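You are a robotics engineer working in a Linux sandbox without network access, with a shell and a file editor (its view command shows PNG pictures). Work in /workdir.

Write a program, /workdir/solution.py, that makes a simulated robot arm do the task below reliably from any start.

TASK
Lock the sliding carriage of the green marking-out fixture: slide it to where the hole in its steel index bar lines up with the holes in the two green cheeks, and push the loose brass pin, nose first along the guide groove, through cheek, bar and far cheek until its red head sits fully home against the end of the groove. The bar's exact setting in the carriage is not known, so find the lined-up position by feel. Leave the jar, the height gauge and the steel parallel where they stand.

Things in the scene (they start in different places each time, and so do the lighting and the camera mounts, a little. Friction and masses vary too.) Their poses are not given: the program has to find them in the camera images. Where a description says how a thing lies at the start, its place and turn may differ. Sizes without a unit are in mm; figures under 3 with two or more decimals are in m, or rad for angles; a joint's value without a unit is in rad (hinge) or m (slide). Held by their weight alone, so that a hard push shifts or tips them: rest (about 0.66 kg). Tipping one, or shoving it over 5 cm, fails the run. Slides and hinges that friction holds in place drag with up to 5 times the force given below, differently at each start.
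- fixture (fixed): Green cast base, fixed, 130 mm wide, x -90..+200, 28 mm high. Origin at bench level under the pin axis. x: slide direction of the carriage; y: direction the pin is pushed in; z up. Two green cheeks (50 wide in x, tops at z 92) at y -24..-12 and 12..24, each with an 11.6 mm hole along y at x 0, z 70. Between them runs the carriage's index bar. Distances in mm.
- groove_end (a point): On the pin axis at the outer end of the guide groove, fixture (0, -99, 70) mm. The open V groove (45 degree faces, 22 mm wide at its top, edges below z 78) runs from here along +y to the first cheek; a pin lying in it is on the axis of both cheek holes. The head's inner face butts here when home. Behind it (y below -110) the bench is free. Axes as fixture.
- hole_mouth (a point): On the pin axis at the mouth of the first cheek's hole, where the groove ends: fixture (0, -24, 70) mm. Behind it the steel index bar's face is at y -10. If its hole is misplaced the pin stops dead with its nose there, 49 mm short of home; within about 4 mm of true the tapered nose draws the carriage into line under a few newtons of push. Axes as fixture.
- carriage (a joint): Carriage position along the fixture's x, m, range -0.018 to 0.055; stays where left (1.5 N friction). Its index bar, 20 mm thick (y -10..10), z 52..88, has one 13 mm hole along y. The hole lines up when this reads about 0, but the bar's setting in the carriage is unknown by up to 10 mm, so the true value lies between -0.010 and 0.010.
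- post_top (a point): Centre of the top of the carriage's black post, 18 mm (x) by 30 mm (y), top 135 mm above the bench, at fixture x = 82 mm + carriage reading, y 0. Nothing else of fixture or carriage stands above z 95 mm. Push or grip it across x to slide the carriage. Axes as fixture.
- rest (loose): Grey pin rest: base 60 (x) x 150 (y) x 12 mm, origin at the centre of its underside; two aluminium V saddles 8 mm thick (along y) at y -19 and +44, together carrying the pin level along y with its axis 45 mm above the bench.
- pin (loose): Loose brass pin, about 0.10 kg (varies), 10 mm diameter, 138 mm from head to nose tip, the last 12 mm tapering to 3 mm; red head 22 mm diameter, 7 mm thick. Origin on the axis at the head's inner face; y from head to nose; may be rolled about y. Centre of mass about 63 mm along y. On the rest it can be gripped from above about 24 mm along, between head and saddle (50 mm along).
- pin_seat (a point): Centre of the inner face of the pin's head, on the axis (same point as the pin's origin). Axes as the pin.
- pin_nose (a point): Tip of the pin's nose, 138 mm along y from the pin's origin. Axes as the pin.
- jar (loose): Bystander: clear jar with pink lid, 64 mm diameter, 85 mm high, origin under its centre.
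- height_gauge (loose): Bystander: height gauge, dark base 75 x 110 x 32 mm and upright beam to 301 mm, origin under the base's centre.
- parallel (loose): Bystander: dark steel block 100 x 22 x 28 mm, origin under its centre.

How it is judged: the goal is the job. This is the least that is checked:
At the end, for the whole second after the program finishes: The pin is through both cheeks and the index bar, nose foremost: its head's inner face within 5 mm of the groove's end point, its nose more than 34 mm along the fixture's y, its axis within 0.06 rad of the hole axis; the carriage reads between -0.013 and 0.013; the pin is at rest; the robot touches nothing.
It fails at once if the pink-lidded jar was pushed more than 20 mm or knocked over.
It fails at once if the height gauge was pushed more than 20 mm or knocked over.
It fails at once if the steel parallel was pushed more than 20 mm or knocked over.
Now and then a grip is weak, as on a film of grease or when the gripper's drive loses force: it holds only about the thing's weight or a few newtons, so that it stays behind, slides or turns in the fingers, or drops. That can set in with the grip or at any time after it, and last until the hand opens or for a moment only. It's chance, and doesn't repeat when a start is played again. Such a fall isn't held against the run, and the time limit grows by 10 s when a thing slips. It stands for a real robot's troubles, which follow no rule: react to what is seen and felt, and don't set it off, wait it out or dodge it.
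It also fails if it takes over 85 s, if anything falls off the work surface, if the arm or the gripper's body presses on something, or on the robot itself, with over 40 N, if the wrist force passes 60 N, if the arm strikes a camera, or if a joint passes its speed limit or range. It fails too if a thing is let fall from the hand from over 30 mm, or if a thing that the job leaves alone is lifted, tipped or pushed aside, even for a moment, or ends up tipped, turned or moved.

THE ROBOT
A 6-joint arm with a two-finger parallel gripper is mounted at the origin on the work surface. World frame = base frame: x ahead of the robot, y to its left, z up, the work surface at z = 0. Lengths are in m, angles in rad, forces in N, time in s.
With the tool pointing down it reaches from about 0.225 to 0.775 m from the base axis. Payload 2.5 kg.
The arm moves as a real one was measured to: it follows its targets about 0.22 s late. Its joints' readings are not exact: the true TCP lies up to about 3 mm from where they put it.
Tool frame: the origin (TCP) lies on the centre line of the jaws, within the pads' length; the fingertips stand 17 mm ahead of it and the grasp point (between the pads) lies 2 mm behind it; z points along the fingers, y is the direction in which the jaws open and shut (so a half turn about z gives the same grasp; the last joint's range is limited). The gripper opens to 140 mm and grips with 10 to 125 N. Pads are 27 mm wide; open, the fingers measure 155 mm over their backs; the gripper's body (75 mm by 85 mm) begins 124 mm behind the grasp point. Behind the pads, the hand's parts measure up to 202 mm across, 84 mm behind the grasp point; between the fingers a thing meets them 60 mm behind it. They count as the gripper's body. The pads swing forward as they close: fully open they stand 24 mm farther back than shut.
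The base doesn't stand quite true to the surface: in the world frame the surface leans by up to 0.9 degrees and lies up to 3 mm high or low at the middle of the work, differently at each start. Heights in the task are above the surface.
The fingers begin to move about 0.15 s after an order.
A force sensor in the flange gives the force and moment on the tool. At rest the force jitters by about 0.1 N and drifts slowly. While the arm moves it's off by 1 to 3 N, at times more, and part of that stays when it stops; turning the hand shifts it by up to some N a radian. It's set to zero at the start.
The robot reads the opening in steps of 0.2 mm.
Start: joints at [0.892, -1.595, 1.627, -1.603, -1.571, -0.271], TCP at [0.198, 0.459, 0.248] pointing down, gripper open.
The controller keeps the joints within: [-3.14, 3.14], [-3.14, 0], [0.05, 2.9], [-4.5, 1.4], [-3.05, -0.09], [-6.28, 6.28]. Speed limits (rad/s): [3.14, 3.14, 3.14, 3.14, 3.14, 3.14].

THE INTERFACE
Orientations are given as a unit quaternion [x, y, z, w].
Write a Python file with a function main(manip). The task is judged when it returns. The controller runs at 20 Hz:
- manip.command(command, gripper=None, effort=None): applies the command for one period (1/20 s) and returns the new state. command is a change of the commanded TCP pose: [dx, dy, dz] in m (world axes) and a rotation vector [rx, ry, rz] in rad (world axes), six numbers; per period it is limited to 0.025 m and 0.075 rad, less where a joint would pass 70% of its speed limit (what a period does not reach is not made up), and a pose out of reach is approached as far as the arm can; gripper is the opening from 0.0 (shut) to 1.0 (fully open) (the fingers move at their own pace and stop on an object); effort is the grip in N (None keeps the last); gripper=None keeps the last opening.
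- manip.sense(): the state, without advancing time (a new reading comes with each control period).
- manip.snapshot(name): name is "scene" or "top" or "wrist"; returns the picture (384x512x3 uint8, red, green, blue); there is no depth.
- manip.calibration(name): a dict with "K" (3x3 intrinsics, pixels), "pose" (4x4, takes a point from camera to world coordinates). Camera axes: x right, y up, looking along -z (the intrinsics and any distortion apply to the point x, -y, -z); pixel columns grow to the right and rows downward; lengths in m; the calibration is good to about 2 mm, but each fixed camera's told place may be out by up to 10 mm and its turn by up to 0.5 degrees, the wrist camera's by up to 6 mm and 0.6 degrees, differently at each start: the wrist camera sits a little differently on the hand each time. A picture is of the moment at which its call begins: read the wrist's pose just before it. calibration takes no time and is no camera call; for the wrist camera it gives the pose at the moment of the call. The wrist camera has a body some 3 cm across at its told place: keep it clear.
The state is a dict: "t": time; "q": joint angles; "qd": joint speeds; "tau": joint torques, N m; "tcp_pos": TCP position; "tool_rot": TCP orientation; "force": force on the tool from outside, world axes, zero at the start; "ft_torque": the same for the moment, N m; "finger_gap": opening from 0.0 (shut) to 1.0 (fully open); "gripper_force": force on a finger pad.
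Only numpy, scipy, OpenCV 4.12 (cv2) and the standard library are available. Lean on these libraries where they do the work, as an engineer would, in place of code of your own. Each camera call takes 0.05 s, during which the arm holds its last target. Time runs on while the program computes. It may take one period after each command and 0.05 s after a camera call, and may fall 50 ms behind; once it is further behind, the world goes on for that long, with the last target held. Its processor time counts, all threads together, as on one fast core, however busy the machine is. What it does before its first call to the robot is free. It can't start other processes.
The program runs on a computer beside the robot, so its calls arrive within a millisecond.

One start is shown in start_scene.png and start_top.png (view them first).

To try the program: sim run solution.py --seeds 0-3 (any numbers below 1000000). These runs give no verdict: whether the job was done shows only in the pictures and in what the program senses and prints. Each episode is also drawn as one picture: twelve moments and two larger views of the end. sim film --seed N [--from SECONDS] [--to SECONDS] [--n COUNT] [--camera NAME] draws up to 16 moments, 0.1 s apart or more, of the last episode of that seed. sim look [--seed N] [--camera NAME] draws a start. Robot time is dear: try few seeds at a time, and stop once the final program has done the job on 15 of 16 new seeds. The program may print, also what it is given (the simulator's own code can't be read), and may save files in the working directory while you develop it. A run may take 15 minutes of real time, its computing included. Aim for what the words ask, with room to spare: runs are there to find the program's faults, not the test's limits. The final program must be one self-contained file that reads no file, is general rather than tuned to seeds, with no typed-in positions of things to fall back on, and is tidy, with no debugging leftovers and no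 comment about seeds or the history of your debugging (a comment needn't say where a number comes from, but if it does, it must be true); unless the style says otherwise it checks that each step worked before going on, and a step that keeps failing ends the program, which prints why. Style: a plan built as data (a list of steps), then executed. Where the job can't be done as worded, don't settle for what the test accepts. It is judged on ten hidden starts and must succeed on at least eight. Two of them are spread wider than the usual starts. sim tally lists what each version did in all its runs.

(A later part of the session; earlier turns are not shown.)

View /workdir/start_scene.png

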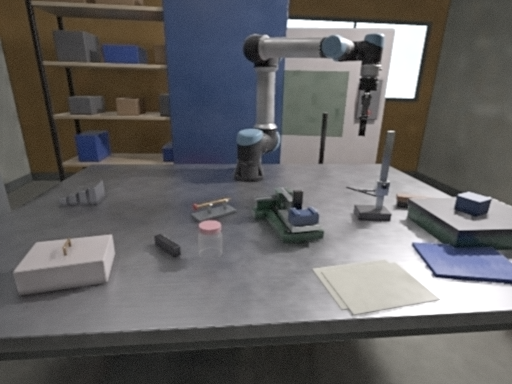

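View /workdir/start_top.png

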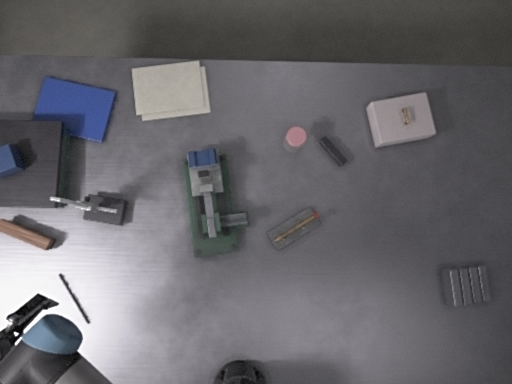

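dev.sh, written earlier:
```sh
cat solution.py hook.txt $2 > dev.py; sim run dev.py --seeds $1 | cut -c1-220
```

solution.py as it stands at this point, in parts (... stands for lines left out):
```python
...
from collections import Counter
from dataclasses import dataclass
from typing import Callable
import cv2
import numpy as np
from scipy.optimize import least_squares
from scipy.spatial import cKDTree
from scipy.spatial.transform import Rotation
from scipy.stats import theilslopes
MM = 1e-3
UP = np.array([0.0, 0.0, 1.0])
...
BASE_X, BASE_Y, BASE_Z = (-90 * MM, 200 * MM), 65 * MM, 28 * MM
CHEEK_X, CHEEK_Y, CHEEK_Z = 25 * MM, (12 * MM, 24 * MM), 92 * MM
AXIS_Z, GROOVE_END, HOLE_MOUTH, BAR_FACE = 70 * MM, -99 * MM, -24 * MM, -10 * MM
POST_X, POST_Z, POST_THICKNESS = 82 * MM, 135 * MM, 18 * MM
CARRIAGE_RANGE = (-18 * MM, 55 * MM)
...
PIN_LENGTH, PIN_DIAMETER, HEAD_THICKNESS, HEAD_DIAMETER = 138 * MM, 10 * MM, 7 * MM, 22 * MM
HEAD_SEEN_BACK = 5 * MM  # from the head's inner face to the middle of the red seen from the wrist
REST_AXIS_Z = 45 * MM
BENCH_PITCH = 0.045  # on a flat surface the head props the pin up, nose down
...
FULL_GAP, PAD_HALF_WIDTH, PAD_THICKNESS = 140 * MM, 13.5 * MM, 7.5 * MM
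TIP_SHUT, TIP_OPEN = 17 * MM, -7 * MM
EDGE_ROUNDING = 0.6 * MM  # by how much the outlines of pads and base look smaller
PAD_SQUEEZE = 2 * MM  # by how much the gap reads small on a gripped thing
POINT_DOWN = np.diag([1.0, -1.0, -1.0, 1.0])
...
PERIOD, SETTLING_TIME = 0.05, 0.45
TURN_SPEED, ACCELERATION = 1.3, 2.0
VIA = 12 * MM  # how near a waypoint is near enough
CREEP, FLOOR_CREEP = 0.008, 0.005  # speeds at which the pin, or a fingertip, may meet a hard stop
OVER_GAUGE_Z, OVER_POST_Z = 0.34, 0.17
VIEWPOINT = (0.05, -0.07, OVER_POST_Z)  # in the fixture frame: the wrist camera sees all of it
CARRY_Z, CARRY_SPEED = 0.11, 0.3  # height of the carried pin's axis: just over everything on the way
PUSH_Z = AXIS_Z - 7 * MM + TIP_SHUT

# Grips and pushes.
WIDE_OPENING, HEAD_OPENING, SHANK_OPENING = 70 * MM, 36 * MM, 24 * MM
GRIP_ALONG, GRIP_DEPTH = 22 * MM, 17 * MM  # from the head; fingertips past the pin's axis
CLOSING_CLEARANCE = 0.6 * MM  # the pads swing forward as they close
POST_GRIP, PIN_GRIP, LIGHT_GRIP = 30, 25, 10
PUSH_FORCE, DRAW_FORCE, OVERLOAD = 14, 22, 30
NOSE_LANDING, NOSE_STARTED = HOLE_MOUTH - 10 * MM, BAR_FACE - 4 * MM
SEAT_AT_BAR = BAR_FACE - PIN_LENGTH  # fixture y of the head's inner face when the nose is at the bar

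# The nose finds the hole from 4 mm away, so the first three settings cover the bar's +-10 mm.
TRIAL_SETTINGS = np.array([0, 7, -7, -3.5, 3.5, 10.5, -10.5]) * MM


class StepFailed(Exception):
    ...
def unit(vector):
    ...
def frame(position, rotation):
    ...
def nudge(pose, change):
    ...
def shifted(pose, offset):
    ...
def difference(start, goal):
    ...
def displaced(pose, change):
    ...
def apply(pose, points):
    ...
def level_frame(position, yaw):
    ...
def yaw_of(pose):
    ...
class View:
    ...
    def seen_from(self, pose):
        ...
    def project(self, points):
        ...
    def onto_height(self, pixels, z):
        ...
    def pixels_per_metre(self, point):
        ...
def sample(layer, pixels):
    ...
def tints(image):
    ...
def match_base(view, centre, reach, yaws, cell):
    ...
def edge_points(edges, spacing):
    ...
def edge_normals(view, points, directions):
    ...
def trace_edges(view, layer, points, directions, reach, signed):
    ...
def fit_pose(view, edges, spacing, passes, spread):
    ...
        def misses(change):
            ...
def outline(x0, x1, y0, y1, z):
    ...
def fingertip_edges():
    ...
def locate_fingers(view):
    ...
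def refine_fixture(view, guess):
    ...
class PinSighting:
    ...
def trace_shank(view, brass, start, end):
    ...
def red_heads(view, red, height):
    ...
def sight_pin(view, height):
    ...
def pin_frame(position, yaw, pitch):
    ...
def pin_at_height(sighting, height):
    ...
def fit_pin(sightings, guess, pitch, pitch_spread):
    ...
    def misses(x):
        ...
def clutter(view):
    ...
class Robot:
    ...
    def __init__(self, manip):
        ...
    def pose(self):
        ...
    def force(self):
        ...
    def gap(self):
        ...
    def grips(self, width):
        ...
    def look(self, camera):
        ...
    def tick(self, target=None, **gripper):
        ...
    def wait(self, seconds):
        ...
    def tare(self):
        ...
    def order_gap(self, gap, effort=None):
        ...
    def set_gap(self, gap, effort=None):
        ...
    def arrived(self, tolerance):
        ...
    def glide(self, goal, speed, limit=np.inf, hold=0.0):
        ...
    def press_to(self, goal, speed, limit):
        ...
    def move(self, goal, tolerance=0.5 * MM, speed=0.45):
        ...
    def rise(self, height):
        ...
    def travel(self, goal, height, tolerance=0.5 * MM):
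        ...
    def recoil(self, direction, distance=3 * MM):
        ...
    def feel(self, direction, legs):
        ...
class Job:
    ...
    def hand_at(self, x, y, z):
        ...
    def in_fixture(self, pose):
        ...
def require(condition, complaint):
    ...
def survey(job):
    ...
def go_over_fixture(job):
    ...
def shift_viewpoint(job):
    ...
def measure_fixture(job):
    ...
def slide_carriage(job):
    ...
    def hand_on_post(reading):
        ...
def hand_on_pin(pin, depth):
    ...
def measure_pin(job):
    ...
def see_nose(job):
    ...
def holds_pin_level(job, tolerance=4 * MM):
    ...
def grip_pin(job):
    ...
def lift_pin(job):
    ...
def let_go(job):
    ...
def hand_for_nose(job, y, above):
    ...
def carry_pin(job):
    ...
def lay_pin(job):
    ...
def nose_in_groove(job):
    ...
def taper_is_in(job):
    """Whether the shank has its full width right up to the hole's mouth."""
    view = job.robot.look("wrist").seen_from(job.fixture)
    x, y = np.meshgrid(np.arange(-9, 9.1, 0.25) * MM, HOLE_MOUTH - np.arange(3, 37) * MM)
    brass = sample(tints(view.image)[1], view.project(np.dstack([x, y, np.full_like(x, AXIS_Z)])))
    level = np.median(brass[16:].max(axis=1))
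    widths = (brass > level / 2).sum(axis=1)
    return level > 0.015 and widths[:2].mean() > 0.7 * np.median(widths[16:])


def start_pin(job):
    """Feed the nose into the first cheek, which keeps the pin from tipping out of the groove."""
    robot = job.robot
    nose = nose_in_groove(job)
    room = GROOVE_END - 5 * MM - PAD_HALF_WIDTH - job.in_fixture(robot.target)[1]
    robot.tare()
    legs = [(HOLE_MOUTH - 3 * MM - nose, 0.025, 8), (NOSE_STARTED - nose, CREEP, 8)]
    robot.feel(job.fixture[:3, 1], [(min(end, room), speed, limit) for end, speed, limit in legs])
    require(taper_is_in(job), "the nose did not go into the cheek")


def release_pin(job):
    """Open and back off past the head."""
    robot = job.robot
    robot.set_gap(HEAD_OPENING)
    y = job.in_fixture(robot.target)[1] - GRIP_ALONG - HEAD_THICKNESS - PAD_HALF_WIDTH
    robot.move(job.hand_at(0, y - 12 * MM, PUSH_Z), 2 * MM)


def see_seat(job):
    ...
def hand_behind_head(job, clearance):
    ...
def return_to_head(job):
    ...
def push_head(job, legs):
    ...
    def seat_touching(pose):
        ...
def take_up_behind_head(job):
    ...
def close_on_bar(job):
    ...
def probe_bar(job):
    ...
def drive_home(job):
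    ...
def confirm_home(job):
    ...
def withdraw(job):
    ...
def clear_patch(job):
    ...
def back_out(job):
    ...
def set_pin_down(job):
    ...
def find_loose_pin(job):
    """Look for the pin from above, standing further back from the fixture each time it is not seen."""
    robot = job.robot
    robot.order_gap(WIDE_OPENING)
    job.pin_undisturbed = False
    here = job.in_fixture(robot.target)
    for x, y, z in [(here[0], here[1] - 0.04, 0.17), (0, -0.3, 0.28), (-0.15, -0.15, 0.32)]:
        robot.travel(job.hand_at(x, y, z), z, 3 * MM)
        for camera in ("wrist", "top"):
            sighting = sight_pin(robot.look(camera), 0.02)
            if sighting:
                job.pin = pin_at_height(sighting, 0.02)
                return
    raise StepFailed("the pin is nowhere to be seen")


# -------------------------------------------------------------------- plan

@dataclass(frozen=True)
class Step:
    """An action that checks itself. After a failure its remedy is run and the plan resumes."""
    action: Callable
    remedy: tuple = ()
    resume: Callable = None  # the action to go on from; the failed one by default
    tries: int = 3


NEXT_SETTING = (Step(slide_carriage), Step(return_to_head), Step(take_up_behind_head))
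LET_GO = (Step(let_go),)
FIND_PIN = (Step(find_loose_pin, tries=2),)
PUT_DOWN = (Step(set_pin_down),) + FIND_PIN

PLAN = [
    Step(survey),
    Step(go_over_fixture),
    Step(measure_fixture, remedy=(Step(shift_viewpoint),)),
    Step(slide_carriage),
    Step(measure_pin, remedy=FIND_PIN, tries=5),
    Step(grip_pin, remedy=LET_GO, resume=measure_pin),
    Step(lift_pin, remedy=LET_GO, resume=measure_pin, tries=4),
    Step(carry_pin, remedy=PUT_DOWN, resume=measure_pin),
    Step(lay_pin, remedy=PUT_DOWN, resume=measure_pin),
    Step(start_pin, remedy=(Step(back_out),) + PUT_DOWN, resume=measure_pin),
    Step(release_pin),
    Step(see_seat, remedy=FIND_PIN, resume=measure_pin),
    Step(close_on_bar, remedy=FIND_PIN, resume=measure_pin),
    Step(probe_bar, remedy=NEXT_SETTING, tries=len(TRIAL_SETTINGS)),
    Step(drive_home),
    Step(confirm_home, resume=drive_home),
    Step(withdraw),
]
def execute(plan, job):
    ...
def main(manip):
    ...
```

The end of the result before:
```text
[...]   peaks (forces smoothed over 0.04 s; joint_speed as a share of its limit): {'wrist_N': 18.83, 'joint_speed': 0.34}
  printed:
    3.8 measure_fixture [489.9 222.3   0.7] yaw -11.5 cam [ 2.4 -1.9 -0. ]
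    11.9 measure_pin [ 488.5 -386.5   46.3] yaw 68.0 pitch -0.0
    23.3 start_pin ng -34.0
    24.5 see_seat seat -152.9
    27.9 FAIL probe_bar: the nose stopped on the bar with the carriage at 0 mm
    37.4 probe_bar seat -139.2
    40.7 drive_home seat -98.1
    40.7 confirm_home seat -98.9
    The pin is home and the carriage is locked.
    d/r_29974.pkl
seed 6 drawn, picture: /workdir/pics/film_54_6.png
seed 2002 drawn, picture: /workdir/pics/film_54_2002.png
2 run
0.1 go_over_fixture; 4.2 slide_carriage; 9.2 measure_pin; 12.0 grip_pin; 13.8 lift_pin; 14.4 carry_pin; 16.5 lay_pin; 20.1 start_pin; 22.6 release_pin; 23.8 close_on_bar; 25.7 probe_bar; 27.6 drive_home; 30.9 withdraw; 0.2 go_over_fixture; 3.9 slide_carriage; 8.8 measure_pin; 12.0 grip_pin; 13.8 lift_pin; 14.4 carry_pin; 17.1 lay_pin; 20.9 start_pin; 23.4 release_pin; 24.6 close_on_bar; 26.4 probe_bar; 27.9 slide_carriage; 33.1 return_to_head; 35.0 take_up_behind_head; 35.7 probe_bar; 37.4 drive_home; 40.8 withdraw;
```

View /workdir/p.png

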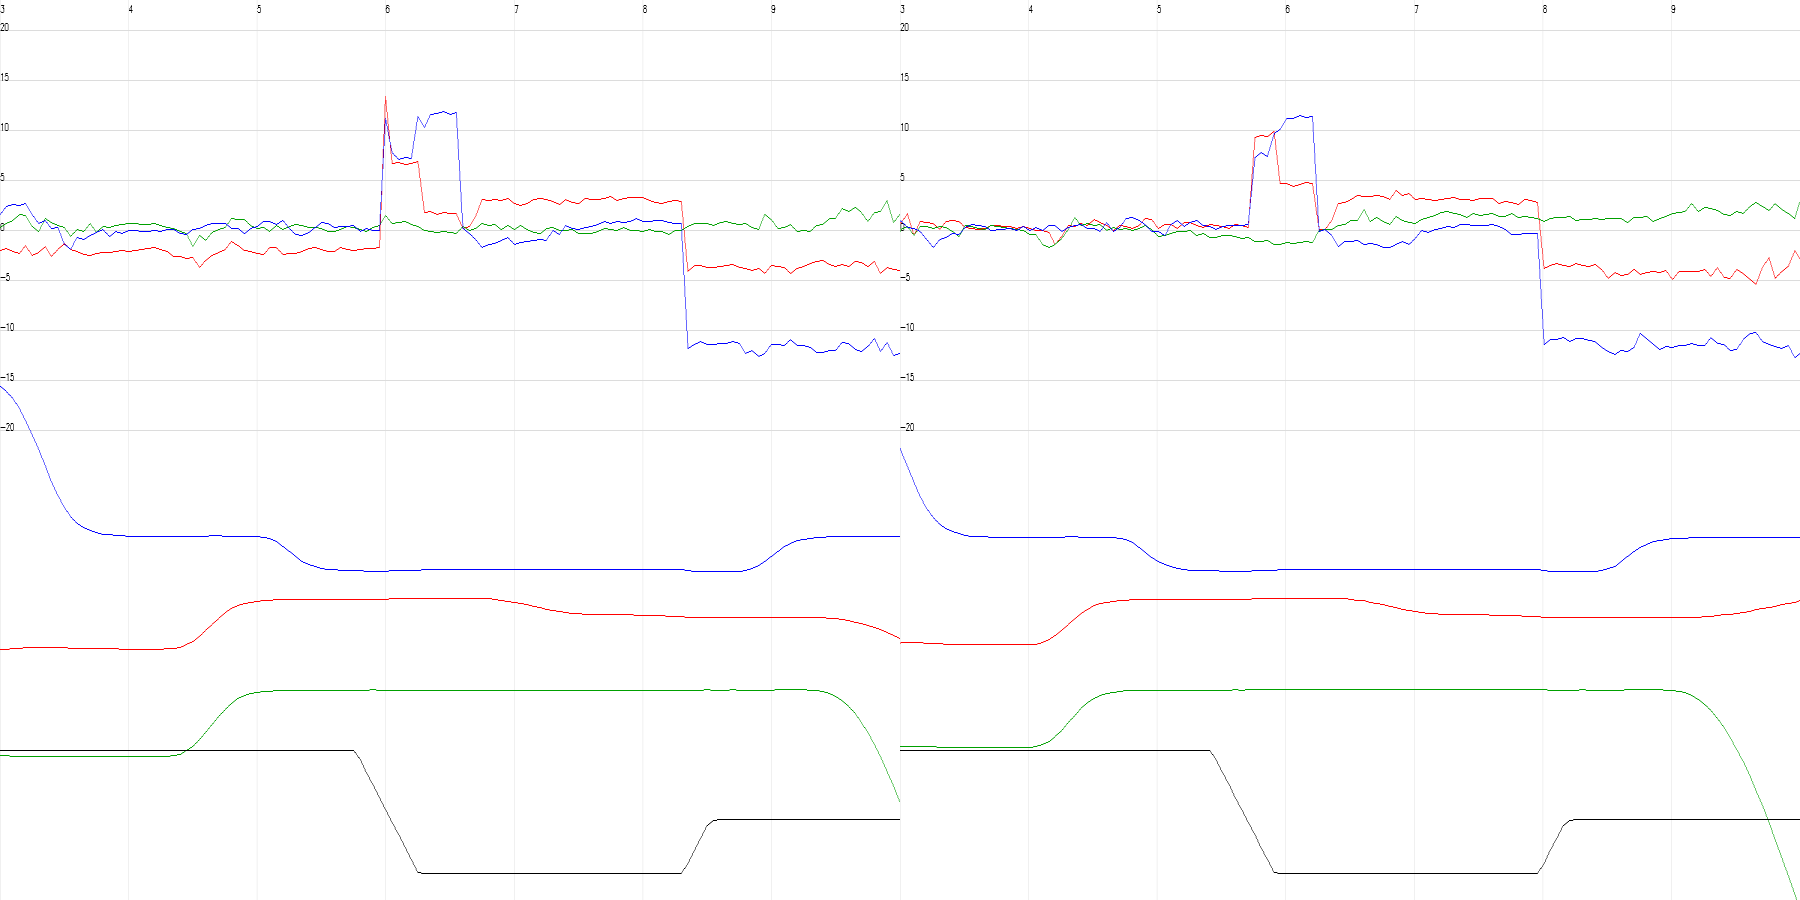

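```bash
cd /workdir; python3 -m pyflakes solution.py 2>/dev/null; awk 'length>115' solution.py; sim run solution.py --seeds 3000-3007 | grep -v -e printed: | sed 's/peaks.*limit)//'
```

```text
seed 3000: ran (33.75 s, 0.05 s of it while the program computed)
  : {'wrist_N': 17.76, 'joint_speed': 0.31}
    The pin is home and the carriage is locked.
seed 3001: ran (32.91 s, 0.06 s of it while the program computed)
  : {'wrist_N': 16.46, 'joint_speed': 0.44}
    The pin is home and the carriage is locked.
seed 3002: ran (50.36 s, 0.06 s of it while the program computed)
  : {'wrist_N': 16.79, 'joint_speed': 0.39}
    25.9 s  probe_bar: the nose stopped on the bar with the carriage at 0 mm
    35.2 s  probe_bar: the nose stopped on the bar with the carriage at 7 mm
    The pin is home and the carriage is locked.
seed 3003: ran (73.76 s, 0.06 s of it while the program computed)
  : {'wrist_N': 21.17, 'joint_speed': 0.47}
    23.1 s  start_pin: the nose did not go into the cheek
    47.9 s  start_pin: the nose did not go into the cheek
    72.4 s  start_pin: the nose did not go into the cheek
    Gave up at start_pin: the nose did not go into the cheek
seed 3004: ran (41.4 s, 0.05 s of it while the program computed)
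  : {'wrist_N': 16.88, 'joint_speed': 0.44}
    26.6 s  probe_bar: the nose stopped on the bar with the carriage at 0 mm
    The pin is home and the carriage is locked.
seed 3005: ran (52.02 s, 0.07 s of it while the program computed)
  : {'wrist_N': 16.09, 'joint_speed': 0.42}
    27.9 s  probe_bar: the nose stopped on the bar with the carriage at 0 mm
    37.1 s  probe_bar: the nose stopped on the bar with the carriage at 7 mm
    The pin is home and the carriage is locked.
seed 3006: ran (33.8 s, 0.05 s of it while the program computed)
  : {'wrist_N': 15.84, 'joint_speed': 0.36}
    The pin is home and the carriage is locked.
seed 3007: ran (76.8 s, 0.05 s of it while the program computed)
  : {'wrist_N': 16.49, 'joint_speed': 0.43}
    21.8 s  start_pin: the nose did not go into the cheek
    48.8 s  start_pin: the nose did not go into the cheek
    75.5 s  start_pin: the nose did not go into the cheek
    Gave up at start_pin: the nose did not go into the cheek
seed 3000 drawn, picture: /workdir/pics/film_62_3000.png
seed 3001 drawn, picture: /workdir/pics/film_62_3001.png
seed 3002 drawn, picture: /workdir/pics/film_62_3002.png
seed 3003 drawn, picture: /workdir/pics/film_62_3003.png
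seed 3004 drawn, picture: /workdir/pics/film_62_3004.png
seed 3005 drawn, picture: /workdir/pics/film_62_3005.png
seed 3006 drawn, picture: /workdir/pics/film_62_3006.png
seed 3007 drawn, picture: /workdir/pics/film_62_3007.png
8 run
```

```bash
cd /workdir; cat > stop.txt <<'E'

def inject(n,job):
    if n in('back_out','release_pin'): raise SystemExit
E
sed -i 's/raise SystemExit/job.robot.look("wrist"); raise RuntimeError("enough")/' stop.txt
sh dev.sh 3003,3007 stop.txt | grep -e feel -e FAIL -e pkl -e measure_f | tee o.txt; python3 - <<'E'
import pickle,glob,re,numpy as np
from solution import *
np.set_printoptions(precision=2,suppress=True,linewidth=170); ims=[]
for f in re.findall(r'd/r_\d+.pkl',open('o.txt').read())+['d/r_77679.pkl']:
    L,P,F=pickle.load(open(f,'rb'))
    for p in [p for p in P if p[1]=='start_pin'][-2:]:
        v=View(*p[3:6]).seen_from(F)
        x,y=np.meshgrid(np.arange(-15,15.1,.1)*MM,np.arange(-5,-65,-.1)*MM); px=v.project(np.dstack([x,y,x*0+.07]))
        t=sample(tints(v.image)[1],px); a=np.clip(255*(sample(v.image,px)[...,::-1]/255.)**.6,0,255).astype(np.uint8); cv2.line(a,(0,190),(30,190),(0,0,255))
        ims.append(np.vstack([a,cv2.applyColorMap(np.clip(t*1600,0,255).astype(np.uint8),cv2.COLORMAP_JET)]))
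cv2.imwrite('m.png',np.hstack(ims))
E
```

View /workdir/m.png

```text
    3.5 measure_fixture [408.5 269.   -5. ] yaw 6.6 cam [-4.2  0.1 -0.5]
         feel lay_pin 8.3 pk [ 1.1  1.1 -2.5] [   0.  -151.3   71.9]
         feel start_pin None pk [ 0.5 -1.3 -0.2] 
    23.1 FAIL start_pin: the nose did not go into the cheek ng -33.1
    d/r_8978.pkl
    4.0 measure_fixture [484.6 136.7  -2.8] yaw 5.8 cam [ 1.4  1.  -1.5]
         feel lay_pin 5.0 pk [-0.1 -0.6 -3.8] [   0.1 -149.3   75.1]
         feel start_pin None pk [-0.2 -1.1  0.3] 
    21.7 FAIL start_pin: the nose did not go into the cheek ng -32.8
    d/r_10597.pkl
```

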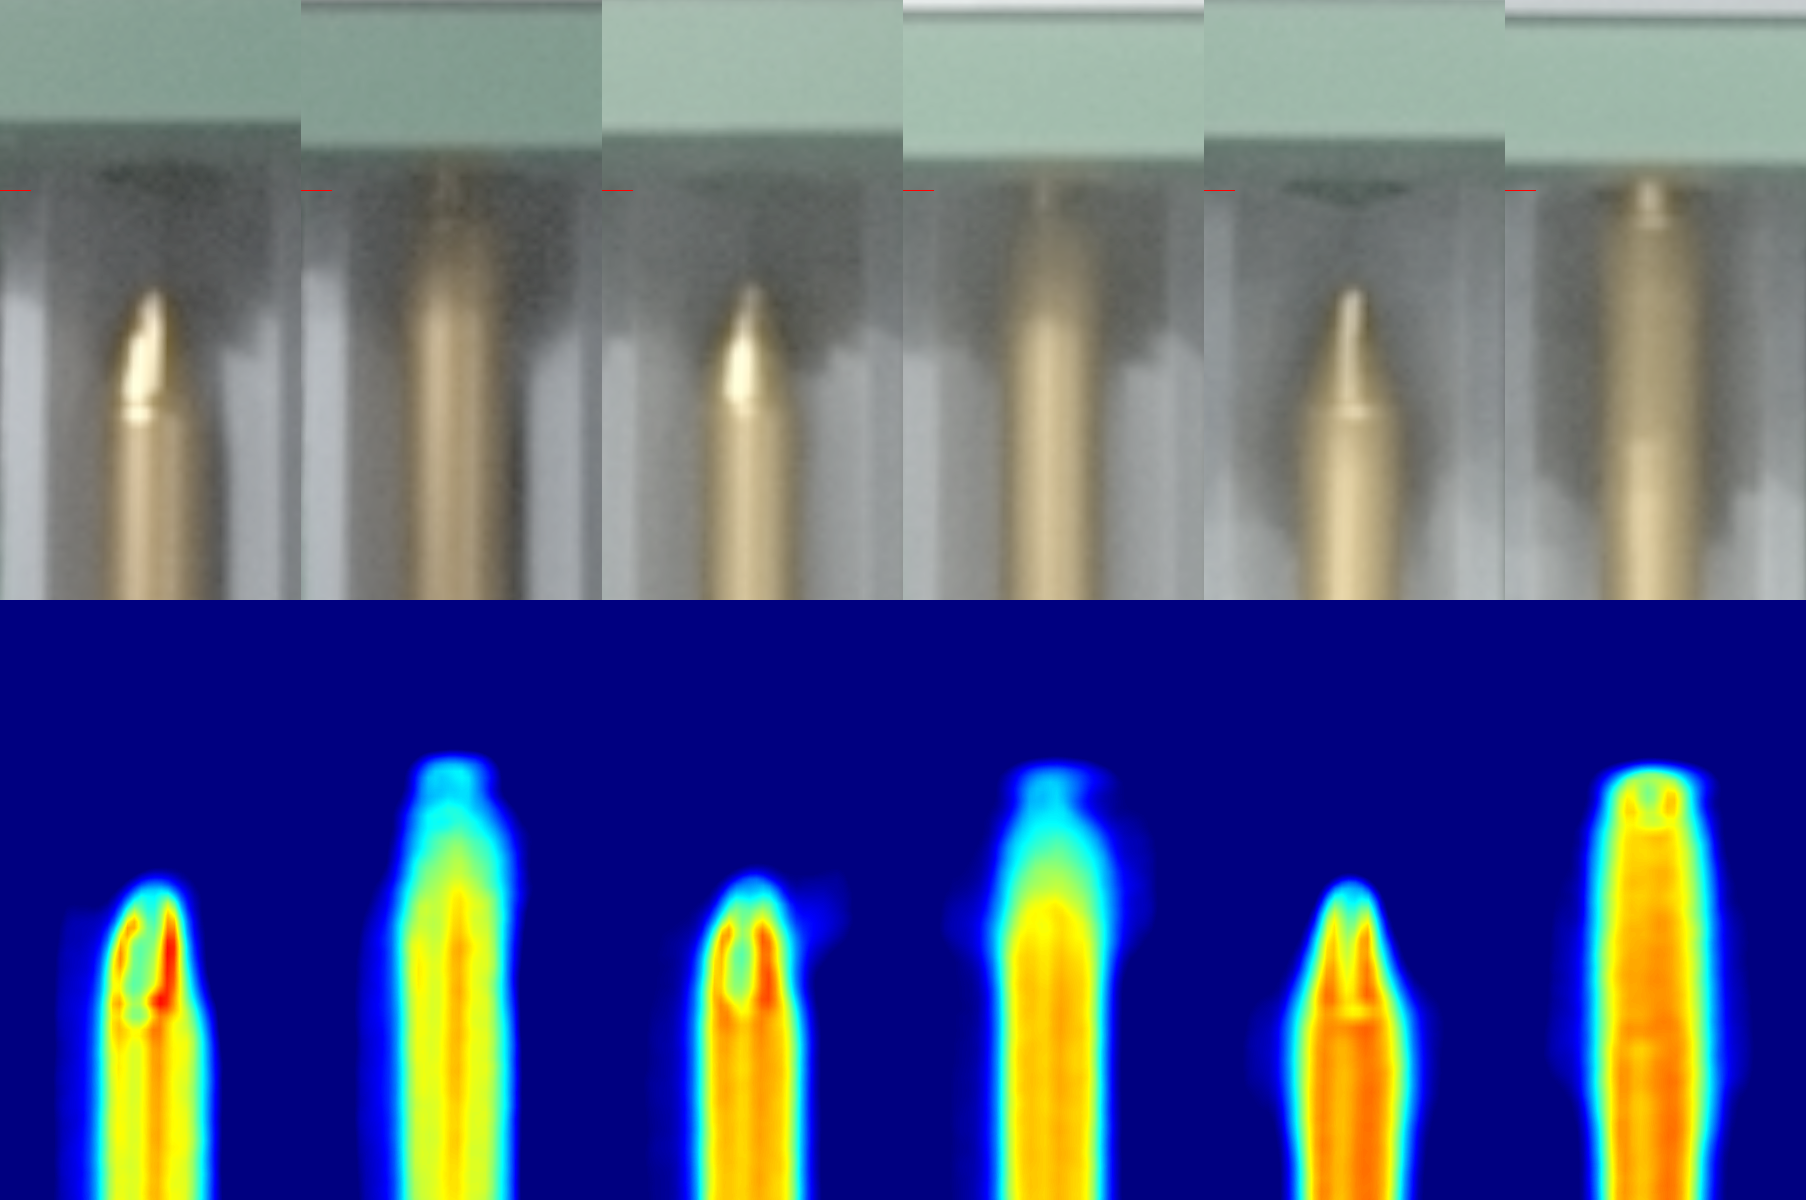

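```bash
cd /workdir; python3 - <<'E'
import pickle,glob,numpy as np
from solution import *
def m(v,mouth,a,b):
    x,y=np.meshgrid(np.arange(-9,9.1,.25)*MM,mouth-np.arange(a,37)*MM)
    br=sample(tints(v.image)[1],v.project(np.dstack([x,y,np.full_like(x,AXIS_Z)])))
    lv=np.maximum(br.max(1,keepdims=True),.02); w=(br>lv/2).sum(1)
    return w[:b].mean()/np.median(w[16:]), br.max(1)[:b].mean()
class Rb:
    def look(s,c): return s.v
G=[];B=[]
for f in sorted(glob.glob('d/r_*')):
    L,P,F=pickle.load(open(f,'rb')); ps=[p for p in P if p[1]=='start_pin'][-2:]
    v0,v1=[View(*p[3:6]) for p in ps]; r=Rb(); r.v=v0; n=nose_in_groove(Job(r,F))
    g=[m(v1.seen_from(F),HOLE_MOUTH,a,2)[0] for a in(2,3,4,5)]; b=[m(v0.seen_from(F),n,a,2)[0] for a in(2,3,4,5)]
    G.append(g);B.append(b); print(f,np.round(g,2),np.round(b,2),round(m(v1.seen_from(F),HOLE_MOUTH,3,2)[1],3))
print(np.min(G,0),np.max(B,0))
E
```

```text
d/r_10597.pkl [0.72 0.83 0.9  0.95] [0.64 0.69 0.71 0.75] 0.062
d/r_257.pkl [0.9  0.99 1.07 1.11] [0.58 0.63 0.69 0.73] 0.122
d/r_26629.pkl [0.83 0.92 0.98 1.01] [0.5  0.53 0.59 0.64] 0.111
d/r_27692.pkl [0.9  0.95 0.99 1.01] [0.63 0.68 0.74 0.78] 0.098
d/r_29386.pkl [0.87 0.91 0.95 0.99] [0.63 0.65 0.67 0.69] 0.115
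d/r_29974.pkl [0.99 1.05 1.11 1.16] [0.59 0.68 0.76 0.79] 0.121
d/r_339.pkl [0.94 1.   1.04 1.05] [0.56 0.6  0.65 0.69] 0.107
d/r_37949.pkl [0.84 0.92 0.95 0.99] [0.55 0.6  0.65 0.7 ] 0.115
d/r_38634.pkl [0.92 1.03 1.08 1.09] [0.59 0.62 0.63 0.67] 0.115
d/r_48688.pkl [0.94 1.02 1.06 1.06] [0.59 0.62 0.66 0.71] 0.111
d/r_52869.pkl [0.87 0.93 0.96 0.99] [0.55 0.59 0.62 0.66] 0.124
d/r_61970.pkl [0.83 0.89 0.93 0.99] [0.48 0.52 0.57 0.61] 0.113
d/r_71614.pkl [0.85 0.88 0.89 0.9 ] [0.49 0.52 0.57 0.63] 0.123
d/r_77679.pkl [0.8  0.84 0.88 0.91] [0.52 0.56 0.6  0.64] 0.103
d/r_79703.pkl [0.81 0.87 0.9  0.92] [0.44 0.48 0.52 0.56] 0.117
d/r_8978.pkl [0.81 0.86 0.89 0.9 ] [0.54 0.58 0.64 0.68] 0.069
d/r_92981.pkl [0.92 0.94 0.94 0.94] [0.47 0.51 0.56 0.6 ] 0.099
d/r_96771.pkl [0.86 0.92 0.98 1.  ] [0.55 0.57 0.6  0.63] 0.117
d/r_98456.pkl [0.86 0.95 1.01 1.04] [0.55 0.58 0.6  0.65] 0.118
[0.7195122  0.82926829 0.87777778 0.89772727] [0.6375     0.6875     0.76315789 0.78947368]
```

```bash
cd /workdir; python3 - <<'E'
s=open('solution.py').read()
i=s.index("    level = np.median(brass[16:]"); j=s.index("def start_pin")
s=s[:i]+'''    # Each row is judged by its own peak, as the cheek's shadow dulls the brass.
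    widths = (brass > np.maximum(brass.max(axis=1, keepdims=True), 0.03) / 2).sum(axis=1)
    return widths[:2].mean() > 0.72 * np.median(widths[16:]) > 0


'''+s[j:]
open('solution.py','w').write(s)
E
sim run solution.py --seeds 3003,3007 | grep -v -e printed: -e drawn | sed 's/peaks.*limit)//';  sim run solution.py --seeds 4000-4007 | grep -v -e printed: | sed 's/peaks.*limit)//'
```

```text
seed 3003: ran (33.55 s, 0.05 s of it while the program computed)
  : {'wrist_N': 17.95, 'joint_speed': 0.47}
    The pin is home and the carriage is locked.
seed 3007: ran (58.9 s, 0.05 s of it while the program computed)
  : {'wrist_N': 16.49, 'joint_speed': 0.43}
    21.8 s  start_pin: the nose did not go into the cheek
    The pin is home and the carriage is locked.
2 run
seed 4000: ran (33.01 s, 0.06 s of it while the program computed)
  : {'wrist_N': 15.69, 'joint_speed': 0.43}
    The pin is home and the carriage is locked.
seed 4001: ran (32.67 s, 0.07 s of it while the program computed)
  : {'wrist_N': 19.45, 'joint_speed': 0.34}
    The pin is home and the carriage is locked.
seed 4002: ran (42.72 s, 0.07 s of it while the program computed)
  : {'wrist_N': 19.03, 'joint_speed': 0.37}
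    27.9 s  probe_bar: the nose stopped on the bar with the carriage at 0 mm
    The pin is home and the carriage is locked.
seed 4003: ran (32.52 s, 0.07 s of it while the program computed)
  : {'wrist_N': 16.79, 'joint_speed': 0.44}
    The pin is home and the carriage is locked.
seed 4004: ran (33.31 s, 0.06 s of it while the program computed)
  : {'wrist_N': 15.47, 'joint_speed': 0.33}
    The pin is home and the carriage is locked.
seed 4005: ran (32.46 s, 0.06 s of it while the program computed)
  : {'wrist_N': 15.29, 'joint_speed': 0.47}
    The pin is home and the carriage is locked.
seed 4006: ran (32.07 s, 0.07 s of it while the program computed)
  : {'wrist_N': 17.02, 'joint_speed': 0.39}
    The pin is home and the carriage is locked.
seed 4007: ran (32.17 s, 0.07 s of it while the program computed)
  : {'wrist_N': 18.71, 'joint_speed': 0.37}
    The pin is home and the carriage is locked.
seed 4000 drawn, picture: /workdir/pics/film_74_4000.png
seed 4001 drawn, picture: /workdir/pics/film_74_4001.png
seed 4002 drawn, picture: /workdir/pics/film_74_4002.png
seed 4003 drawn, picture: /workdir/pics/film_74_4003.png
seed 4004 drawn, picture: /workdir/pics/film_74_4004.png
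seed 4005 drawn, picture: /workdir/pics/film_74_4005.png
seed 4006 drawn, picture: /workdir/pics/film_74_4006.png
seed 4007 drawn, picture: /workdir/pics/film_74_4007.png
8 run
```

```bash
cd /workdir; cat > stop.txt <<'E'

def inject(n,job):
    if n in('back_out','release_pin'):
        o=[]
        for k in range(6):
            view=job.robot.look("wrist").seen_from(job.fixture)
            x, y = np.meshgrid(np.arange(-9, 9.1, 0.25) * MM, HOLE_MOUTH - np.arange(3, 37) * MM)
            br=sample(tints(view.image)[1], view.project(np.dstack([x, y, np.full_like(x, AXIS_Z)])))
            w=(br > np.maximum(br.max(axis=1, keepdims=True), 0.03) / 2).sum(axis=1); o.append(float(round(w[:2].mean()/np.median(w[16:]),2)))
        print('RATIO',o,w); raise RuntimeError('enough')
E
sh dev.sh 3007 stop.txt | grep -e feel -e FAIL -e RATIO -e ' ng'; sed -i 's/HOLE_MOUTH - 10 \* MM, BAR_FACE - 4 \* MM/HOLE_MOUTH - 10 * MM, BAR_FACE - MM/' solution.py; sh dev.sh 3003,3007 stop.txt | grep -e feel -e FAIL -e RATIO -e ' ng'
```

```text
        print('RATIO',o,w); raise RuntimeError('enough')
         feel lay_pin 7.1 pk [-0.2 -0.7 -2.5] [   0.  -149.3   73.1]
         feel start_pin None pk [ 0.1 -0.9 -0.4] 
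    21.8 FAIL start_pin: the nose did not go into the cheek ng -27.0
    RATIO [0.61, 0.61, 0.61, 0.63, 0.61, 0.61] [24 26 28 32 35 37 40 42 43 44 46 45 45 44 42 42 41 41 41 41 41 41 41 41 41 41 41 40 40 41 41 41 41 41]
        print('RATIO',o,w); raise RuntimeError('enough')
         feel lay_pin 8.3 pk [ 1.1  1.1 -2.5] [   0.  -151.3   71.9]
         feel start_pin None pk [ 0.5 -1.3 -0.1] 
    23.5 start_pin ng -33.1
    RATIO [0.88, 0.85, 0.87, 0.9, 0.9, 0.89] [37 38 39 39 39 39 40 40 41 41 42 42 42 42 42 42 42 42 42 42 43 43 43 43 43 43 43 42 42 42 42 43 41 41]
        print('RATIO',o,w); raise RuntimeError('enough')
         feel lay_pin 7.1 pk [-0.2 -0.7 -2.5] [   0.  -149.3   73.1]
         feel start_pin None pk [ 0.1 -0.9 -0.4] 
    22.1 start_pin ng -27.0
    RATIO [0.72, 0.75, 0.76, 0.74, 0.74, 0.74] [29 32 34 38 41 42 43 44 44 43 44 45 44 43 43 42 41 40 41 41 40 40 40 41 41 40 41 41 41 41 40 41 41 40]
```

```bash
cd /workdir; python3 - <<'E'
s=open('solution.py').read()
def rep(a,b):
    global s
    assert s.count(a)==1,(a,s.count(a)); s=s.replace(a,b)
rep("BAR_FACE - MM","BAR_FACE - 2 * MM")
rep("    legs = [(HOLE_MOUTH - 3 * MM - nose, 0.025, 8), (NOSE_STARTED - nose, CREEP, 8)]\n",
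"""    # The groove can mirror the brass and make the pin look longer, so the feed is never cut short.
    legs = [(HOLE_MOUTH - 3 * MM - nose, 0.025, 8), (NOSE_STARTED - min(nose, NOSE_LANDING), CREEP, 8)]
""")
open('solution.py','w').write(s)
E
sh dev.sh 3007 stop.txt | grep -e feel -e FAIL -e RATIO -e ' ng'; sim run solution.py --seeds 5000-5007 | grep -v -e printed: | sed 's/peaks.*limit)//'
```

```text
        print('RATIO',o,w); raise RuntimeError('enough')
         feel lay_pin 7.1 pk [-0.2 -0.6 -3. ] [   0.  -149.6   73.1]
         feel start_pin None pk [ 0.2 -0.8 -0.5] 
    22.7 start_pin ng -29.7
    RATIO [0.9, 0.91, 0.88, 0.92, 0.9, 0.91] [36 37 39 40 42 42 43 42 43 43 44 45 45 44 43 41 41 41 41 41 40 41 41 40 39 40 40 40 40 40 40 40 41 40]
seed 5000: ran (33.97 s, 0.07 s of it while the program computed)
  : {'wrist_N': 15.96, 'joint_speed': 0.32}
    The pin is home and the carriage is locked.
seed 5001: ran (33.32 s, 0.07 s of it while the program computed)
  : {'wrist_N': 16.16, 'joint_speed': 0.44}
    The pin is home and the carriage is locked.
seed 5002: ran (33.21 s, 0.06 s of it while the program computed)
  : {'wrist_N': 16.43, 'joint_speed': 0.35}
    The pin is home and the carriage is locked.
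seed 5003: ran (32.61 s, 0.06 s of it while the program computed)
  : {'wrist_N': 15.39, 'joint_speed': 0.36}
    The pin is home and the carriage is locked.
seed 5004: ran (32.4 s, 0.05 s of it while the program computed)
  : {'wrist_N': 17.21, 'joint_speed': 0.44}
    The pin is home and the carriage is locked.
seed 5005: ran (34.55 s, 0.05 s of it while the program computed)
  : {'wrist_N': 16.4, 'joint_speed': 0.39}
    The pin is home and the carriage is locked.
seed 5006: ran (32.4 s, 0.05 s of it while the program computed)
  : {'wrist_N': 16.9, 'joint_speed': 0.36}
    The pin is home and the carriage is locked.
seed 5007: ran (41.2 s, 0.05 s of it while the program computed)
  : {'wrist_N': 17.26, 'joint_speed': 0.44}
    26.4 s  probe_bar: the nose stopped on the bar with the carriage at 0 mm
    The pin is home and the carriage is locked.
seed 5000 drawn, picture: /workdir/pics/film_86_5000.png
seed 5001 drawn, picture: /workdir/pics/film_86_5001.png
seed 5002 drawn, picture: /workdir/pics/film_86_5002.png
seed 5003 drawn, picture: /workdir/pics/film_86_5003.png
seed 5004 drawn, picture: /workdir/pics/film_86_5004.png
seed 5005 drawn, picture: /workdir/pics/film_86_5005.png
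seed 5006 drawn, picture: /workdir/pics/film_86_5006.png
seed 5007 drawn, picture: /workdir/pics/film_86_5007.png
8 run
```

```bash
cd /workdir; sim run solution.py --seeds 5008-5015 | grep -v -e printed: | sed 's/peaks.*limit)//'; python3 - <<'E'
import cv2,glob,numpy as np
o=[]
for s in range(5000,5016):
    a=cv2.imread(glob.glob(f'pics/film_*_{s}.png')[0]); o.append(np.hstack([a[675:960,130:480],cv2.resize(a[740:1040,700:1120],(399,285))]))
o+=[o[0]*0]*2
cv2.imwrite('m.png',np.vstack([np.hstack(o[i:i+3]) for i in range(0,18,3)]))
E
sim tally | tail -30
```

View /workdir/m.png

```text
seed 5008: ran (32.37 s, 0.07 s of it while the program computed)
  : {'wrist_N': 16.31, 'joint_speed': 0.39}
    The pin is home and the carriage is locked.
seed 5009: ran (43.0 s, 0.05 s of it while the program computed)
  : {'wrist_N': 17.2, 'joint_speed': 0.36}
    28.1 s  probe_bar: the nose stopped on the bar with the carriage at 0 mm
    The pin is home and the carriage is locked.
seed 5010: ran (33.67 s, 0.07 s of it while the program computed)
  : {'wrist_N': 15.35, 'joint_speed': 0.31}
    The pin is home and the carriage is locked.
seed 5011: ran (32.26 s, 0.06 s of it while the program computed)
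  : {'wrist_N': 16.87, 'joint_speed': 0.47}
    The pin is home and the carriage is locked.
seed 5012: ran (33.05 s, 0.05 s of it while the program computed)
  : {'wrist_N': 16.7, 'joint_speed': 0.39}
    The pin is home and the carriage is locked.
seed 5013: ran (40.95 s, 0.05 s of it while the program computed)
  : {'wrist_N': 16.37, 'joint_speed': 0.36}
    26.3 s  probe_bar: the nose stopped on the bar with the carriage at 0 mm
    The pin is home and the carriage is locked.
seed 5014: ran (51.95 s, 0.05 s of it while the program computed)
  : {'wrist_N': 18.25, 'joint_speed': 0.44}
    27.6 s  probe_bar: the nose stopped on the bar with the carriage at 0 mm
    36.9 s  probe_bar: the nose stopped on the bar with the carriage at 7 mm
    The pin is home and the carriage is locked.
seed 5015: ran (33.48 s, 0.08 s of it while the program computed)
  : {'wrist_N': 16.98, 'joint_speed': 0.43}
    The pin is home and the carriage is locked.
seed 5008 drawn, picture: /workdir/pics/film_94_5008.png
seed 5009 drawn, picture: /workdir/pics/film_94_5009.png
seed 5010 drawn, picture: /workdir/pics/film_94_5010.png
seed 5011 drawn, picture: /workdir/pics/film_94_5011.png
seed 5012 drawn, picture: /workdir/pics/film_94_5012.png
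seed 5013 drawn, picture: /workdir/pics/film_94_5013.png
seed 5014 drawn, picture: /workdir/pics/film_94_5014.png
seed 5015 drawn, picture: /workdir/pics/film_94_5015.png
8 run
versions 1-10: 36 runs
version 11, dev.py: 5 runs, on seeds 2-6; peak wrist force 20 N, highest fall 67 mm, largest shift of a thing to be left alone 0 mm
version 12, solution.py: 8 runs, on seeds 2000-2007; peak wrist force 36 N, highest fall 2 mm, largest shift of a thing to be left alone 1 mm
version 13, dev.py: 1 runs, on seeds 2002; peak wrist force 35 N, highest fall 0 mm, largest shift of a thing to be left alone 0 mm
version 14, dev.py: 2 runs, on seeds 2002,2006; peak wrist force 19 N, highest fall 0 mm, largest shift of a thing to be left alone 0 mm
version 15, dev.py: 2 runs, on seeds 6,2002; peak wrist force 19 N, highest fall 0 mm, largest shift of a thing to be left alone 0 mm
version 16, solution.py: 8 runs, on seeds 3000-3007; peak wrist force 21 N, highest fall 7 mm, largest shift of a thing to be left alone 1 mm
version 17, dev.py: 2 runs, on seeds 3003,3007; peak wrist force 12 N, highest fall 0 mm, largest shift of a thing to be left alone 0 mm
version 18, solution.py: 10 runs, on seeds 3003,3007,4000-4007; peak wrist force 19 N, highest fall 3 mm, largest shift of a thing to be left alone 0 mm
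version 19, dev.py: 1 runs, on seeds 3007; peak wrist force 12 N, highest fall 0 mm, largest shift of a thing to be left alone 0 mm
version 20, dev.py: 2 runs, on seeds 3003,3007; peak wrist force 12 N, highest fall 0 mm, largest shift of a thing to be left alone 0 mm
version 21, dev.py: 1 runs, on seeds 3007; peak wrist force 12 N, highest fall 0 mm, largest shift of a thing to be left alone 0 mm
version 22, solution.py as it stands: 16 runs, on seeds 5000-5015; peak wrist force 18 N, highest fall 1 mm, largest shift of a thing to be left alone 1 mm
```

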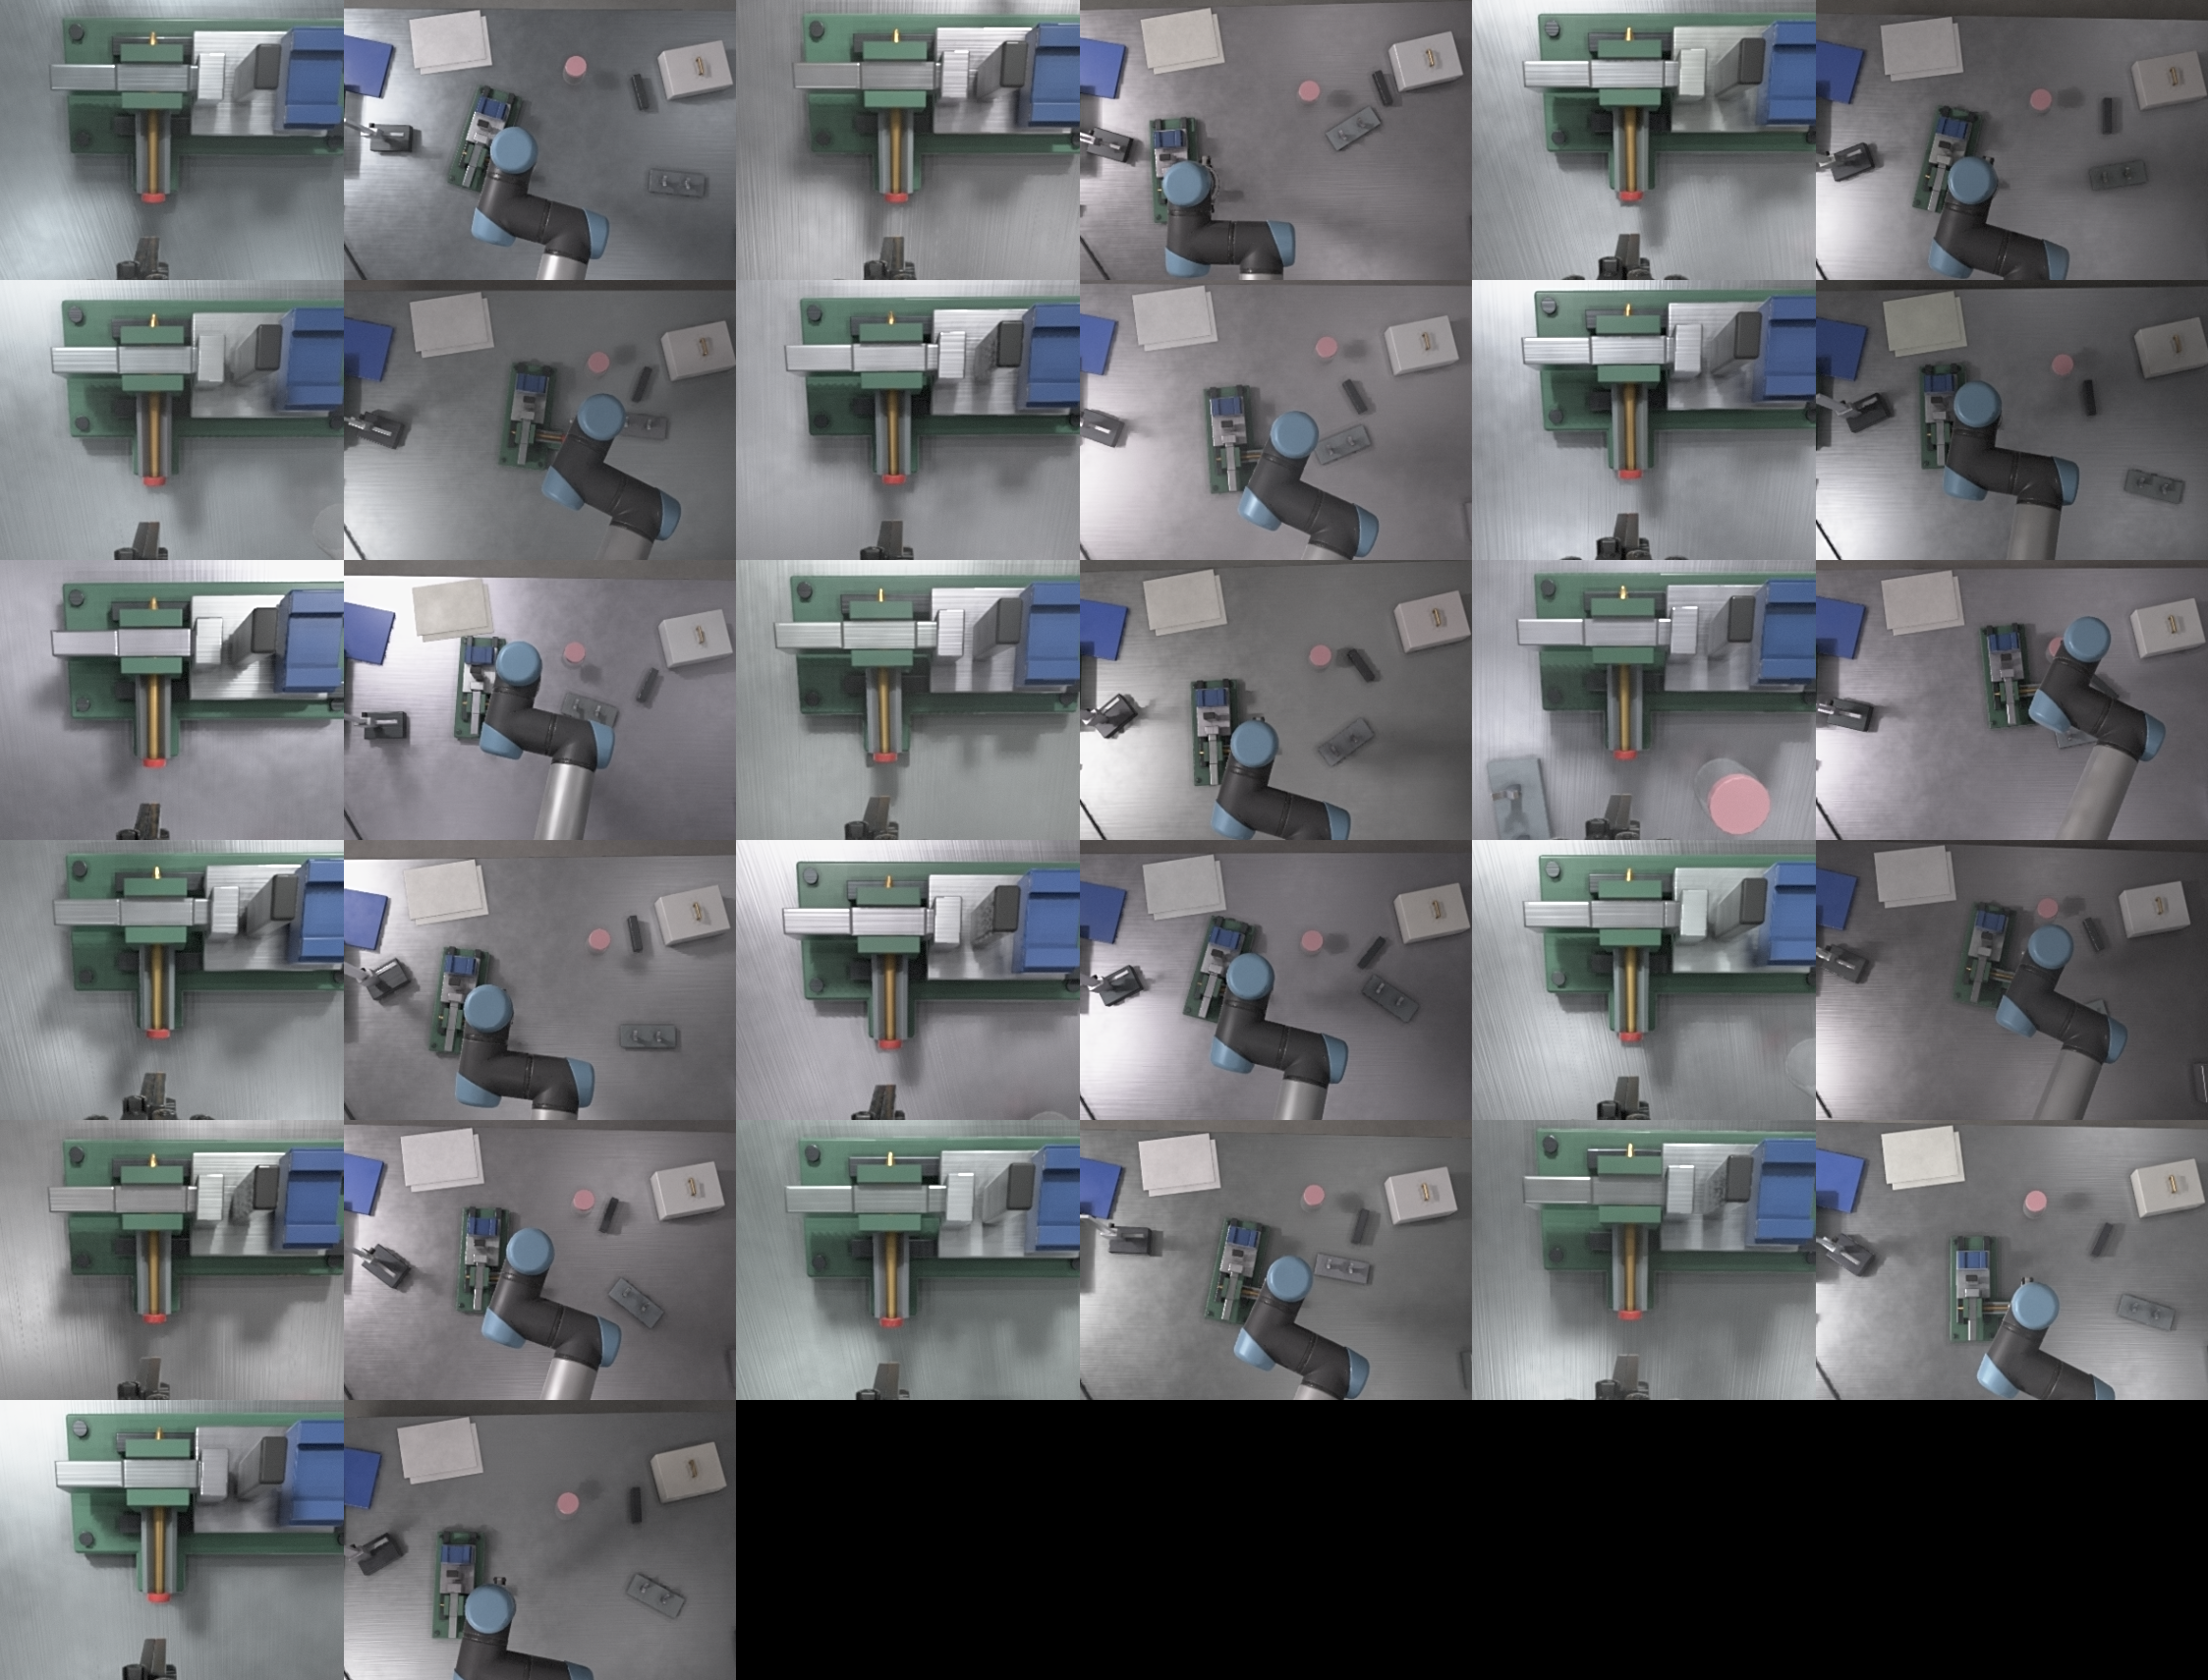

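```bash
cd /workdir; python3 - <<'E'
import ast,re
s=open('solution.py').read(); t=ast.parse(s)
names={n.name for n in ast.walk(t) if isinstance(n,(ast.FunctionDef,ast.ClassDef))}|{n.id for n in ast.walk(t) if isinstance(n,ast.Name)}
print('used once:',[n for n in names if len(re.findall(r'\b'+n+r'\b',s))<2]); print(len(s.splitlines()))
E
grep -n -i -e seed -e pickle -e 'open(' -e print solution.py; mkdir -p dev_files; mv a?.py e?.py vis.py dev.py dev.sh pl.py *.txt m*.png p*.png d dev_files/; rm -rf __pycache__; ls
```

```text
used once: ['tuple', 'bool', '__init__', 'Exception', 'zip', 'sorted']
961
949:            print(f"{job.robot.state['t']:.1f} s  {reason}")
961:    print(f"Gave up at {reason}" if reason else "The pin is home and the carriage is locked.")
dev_files
pics
solution.py
start_scene.png
start_top.png
```

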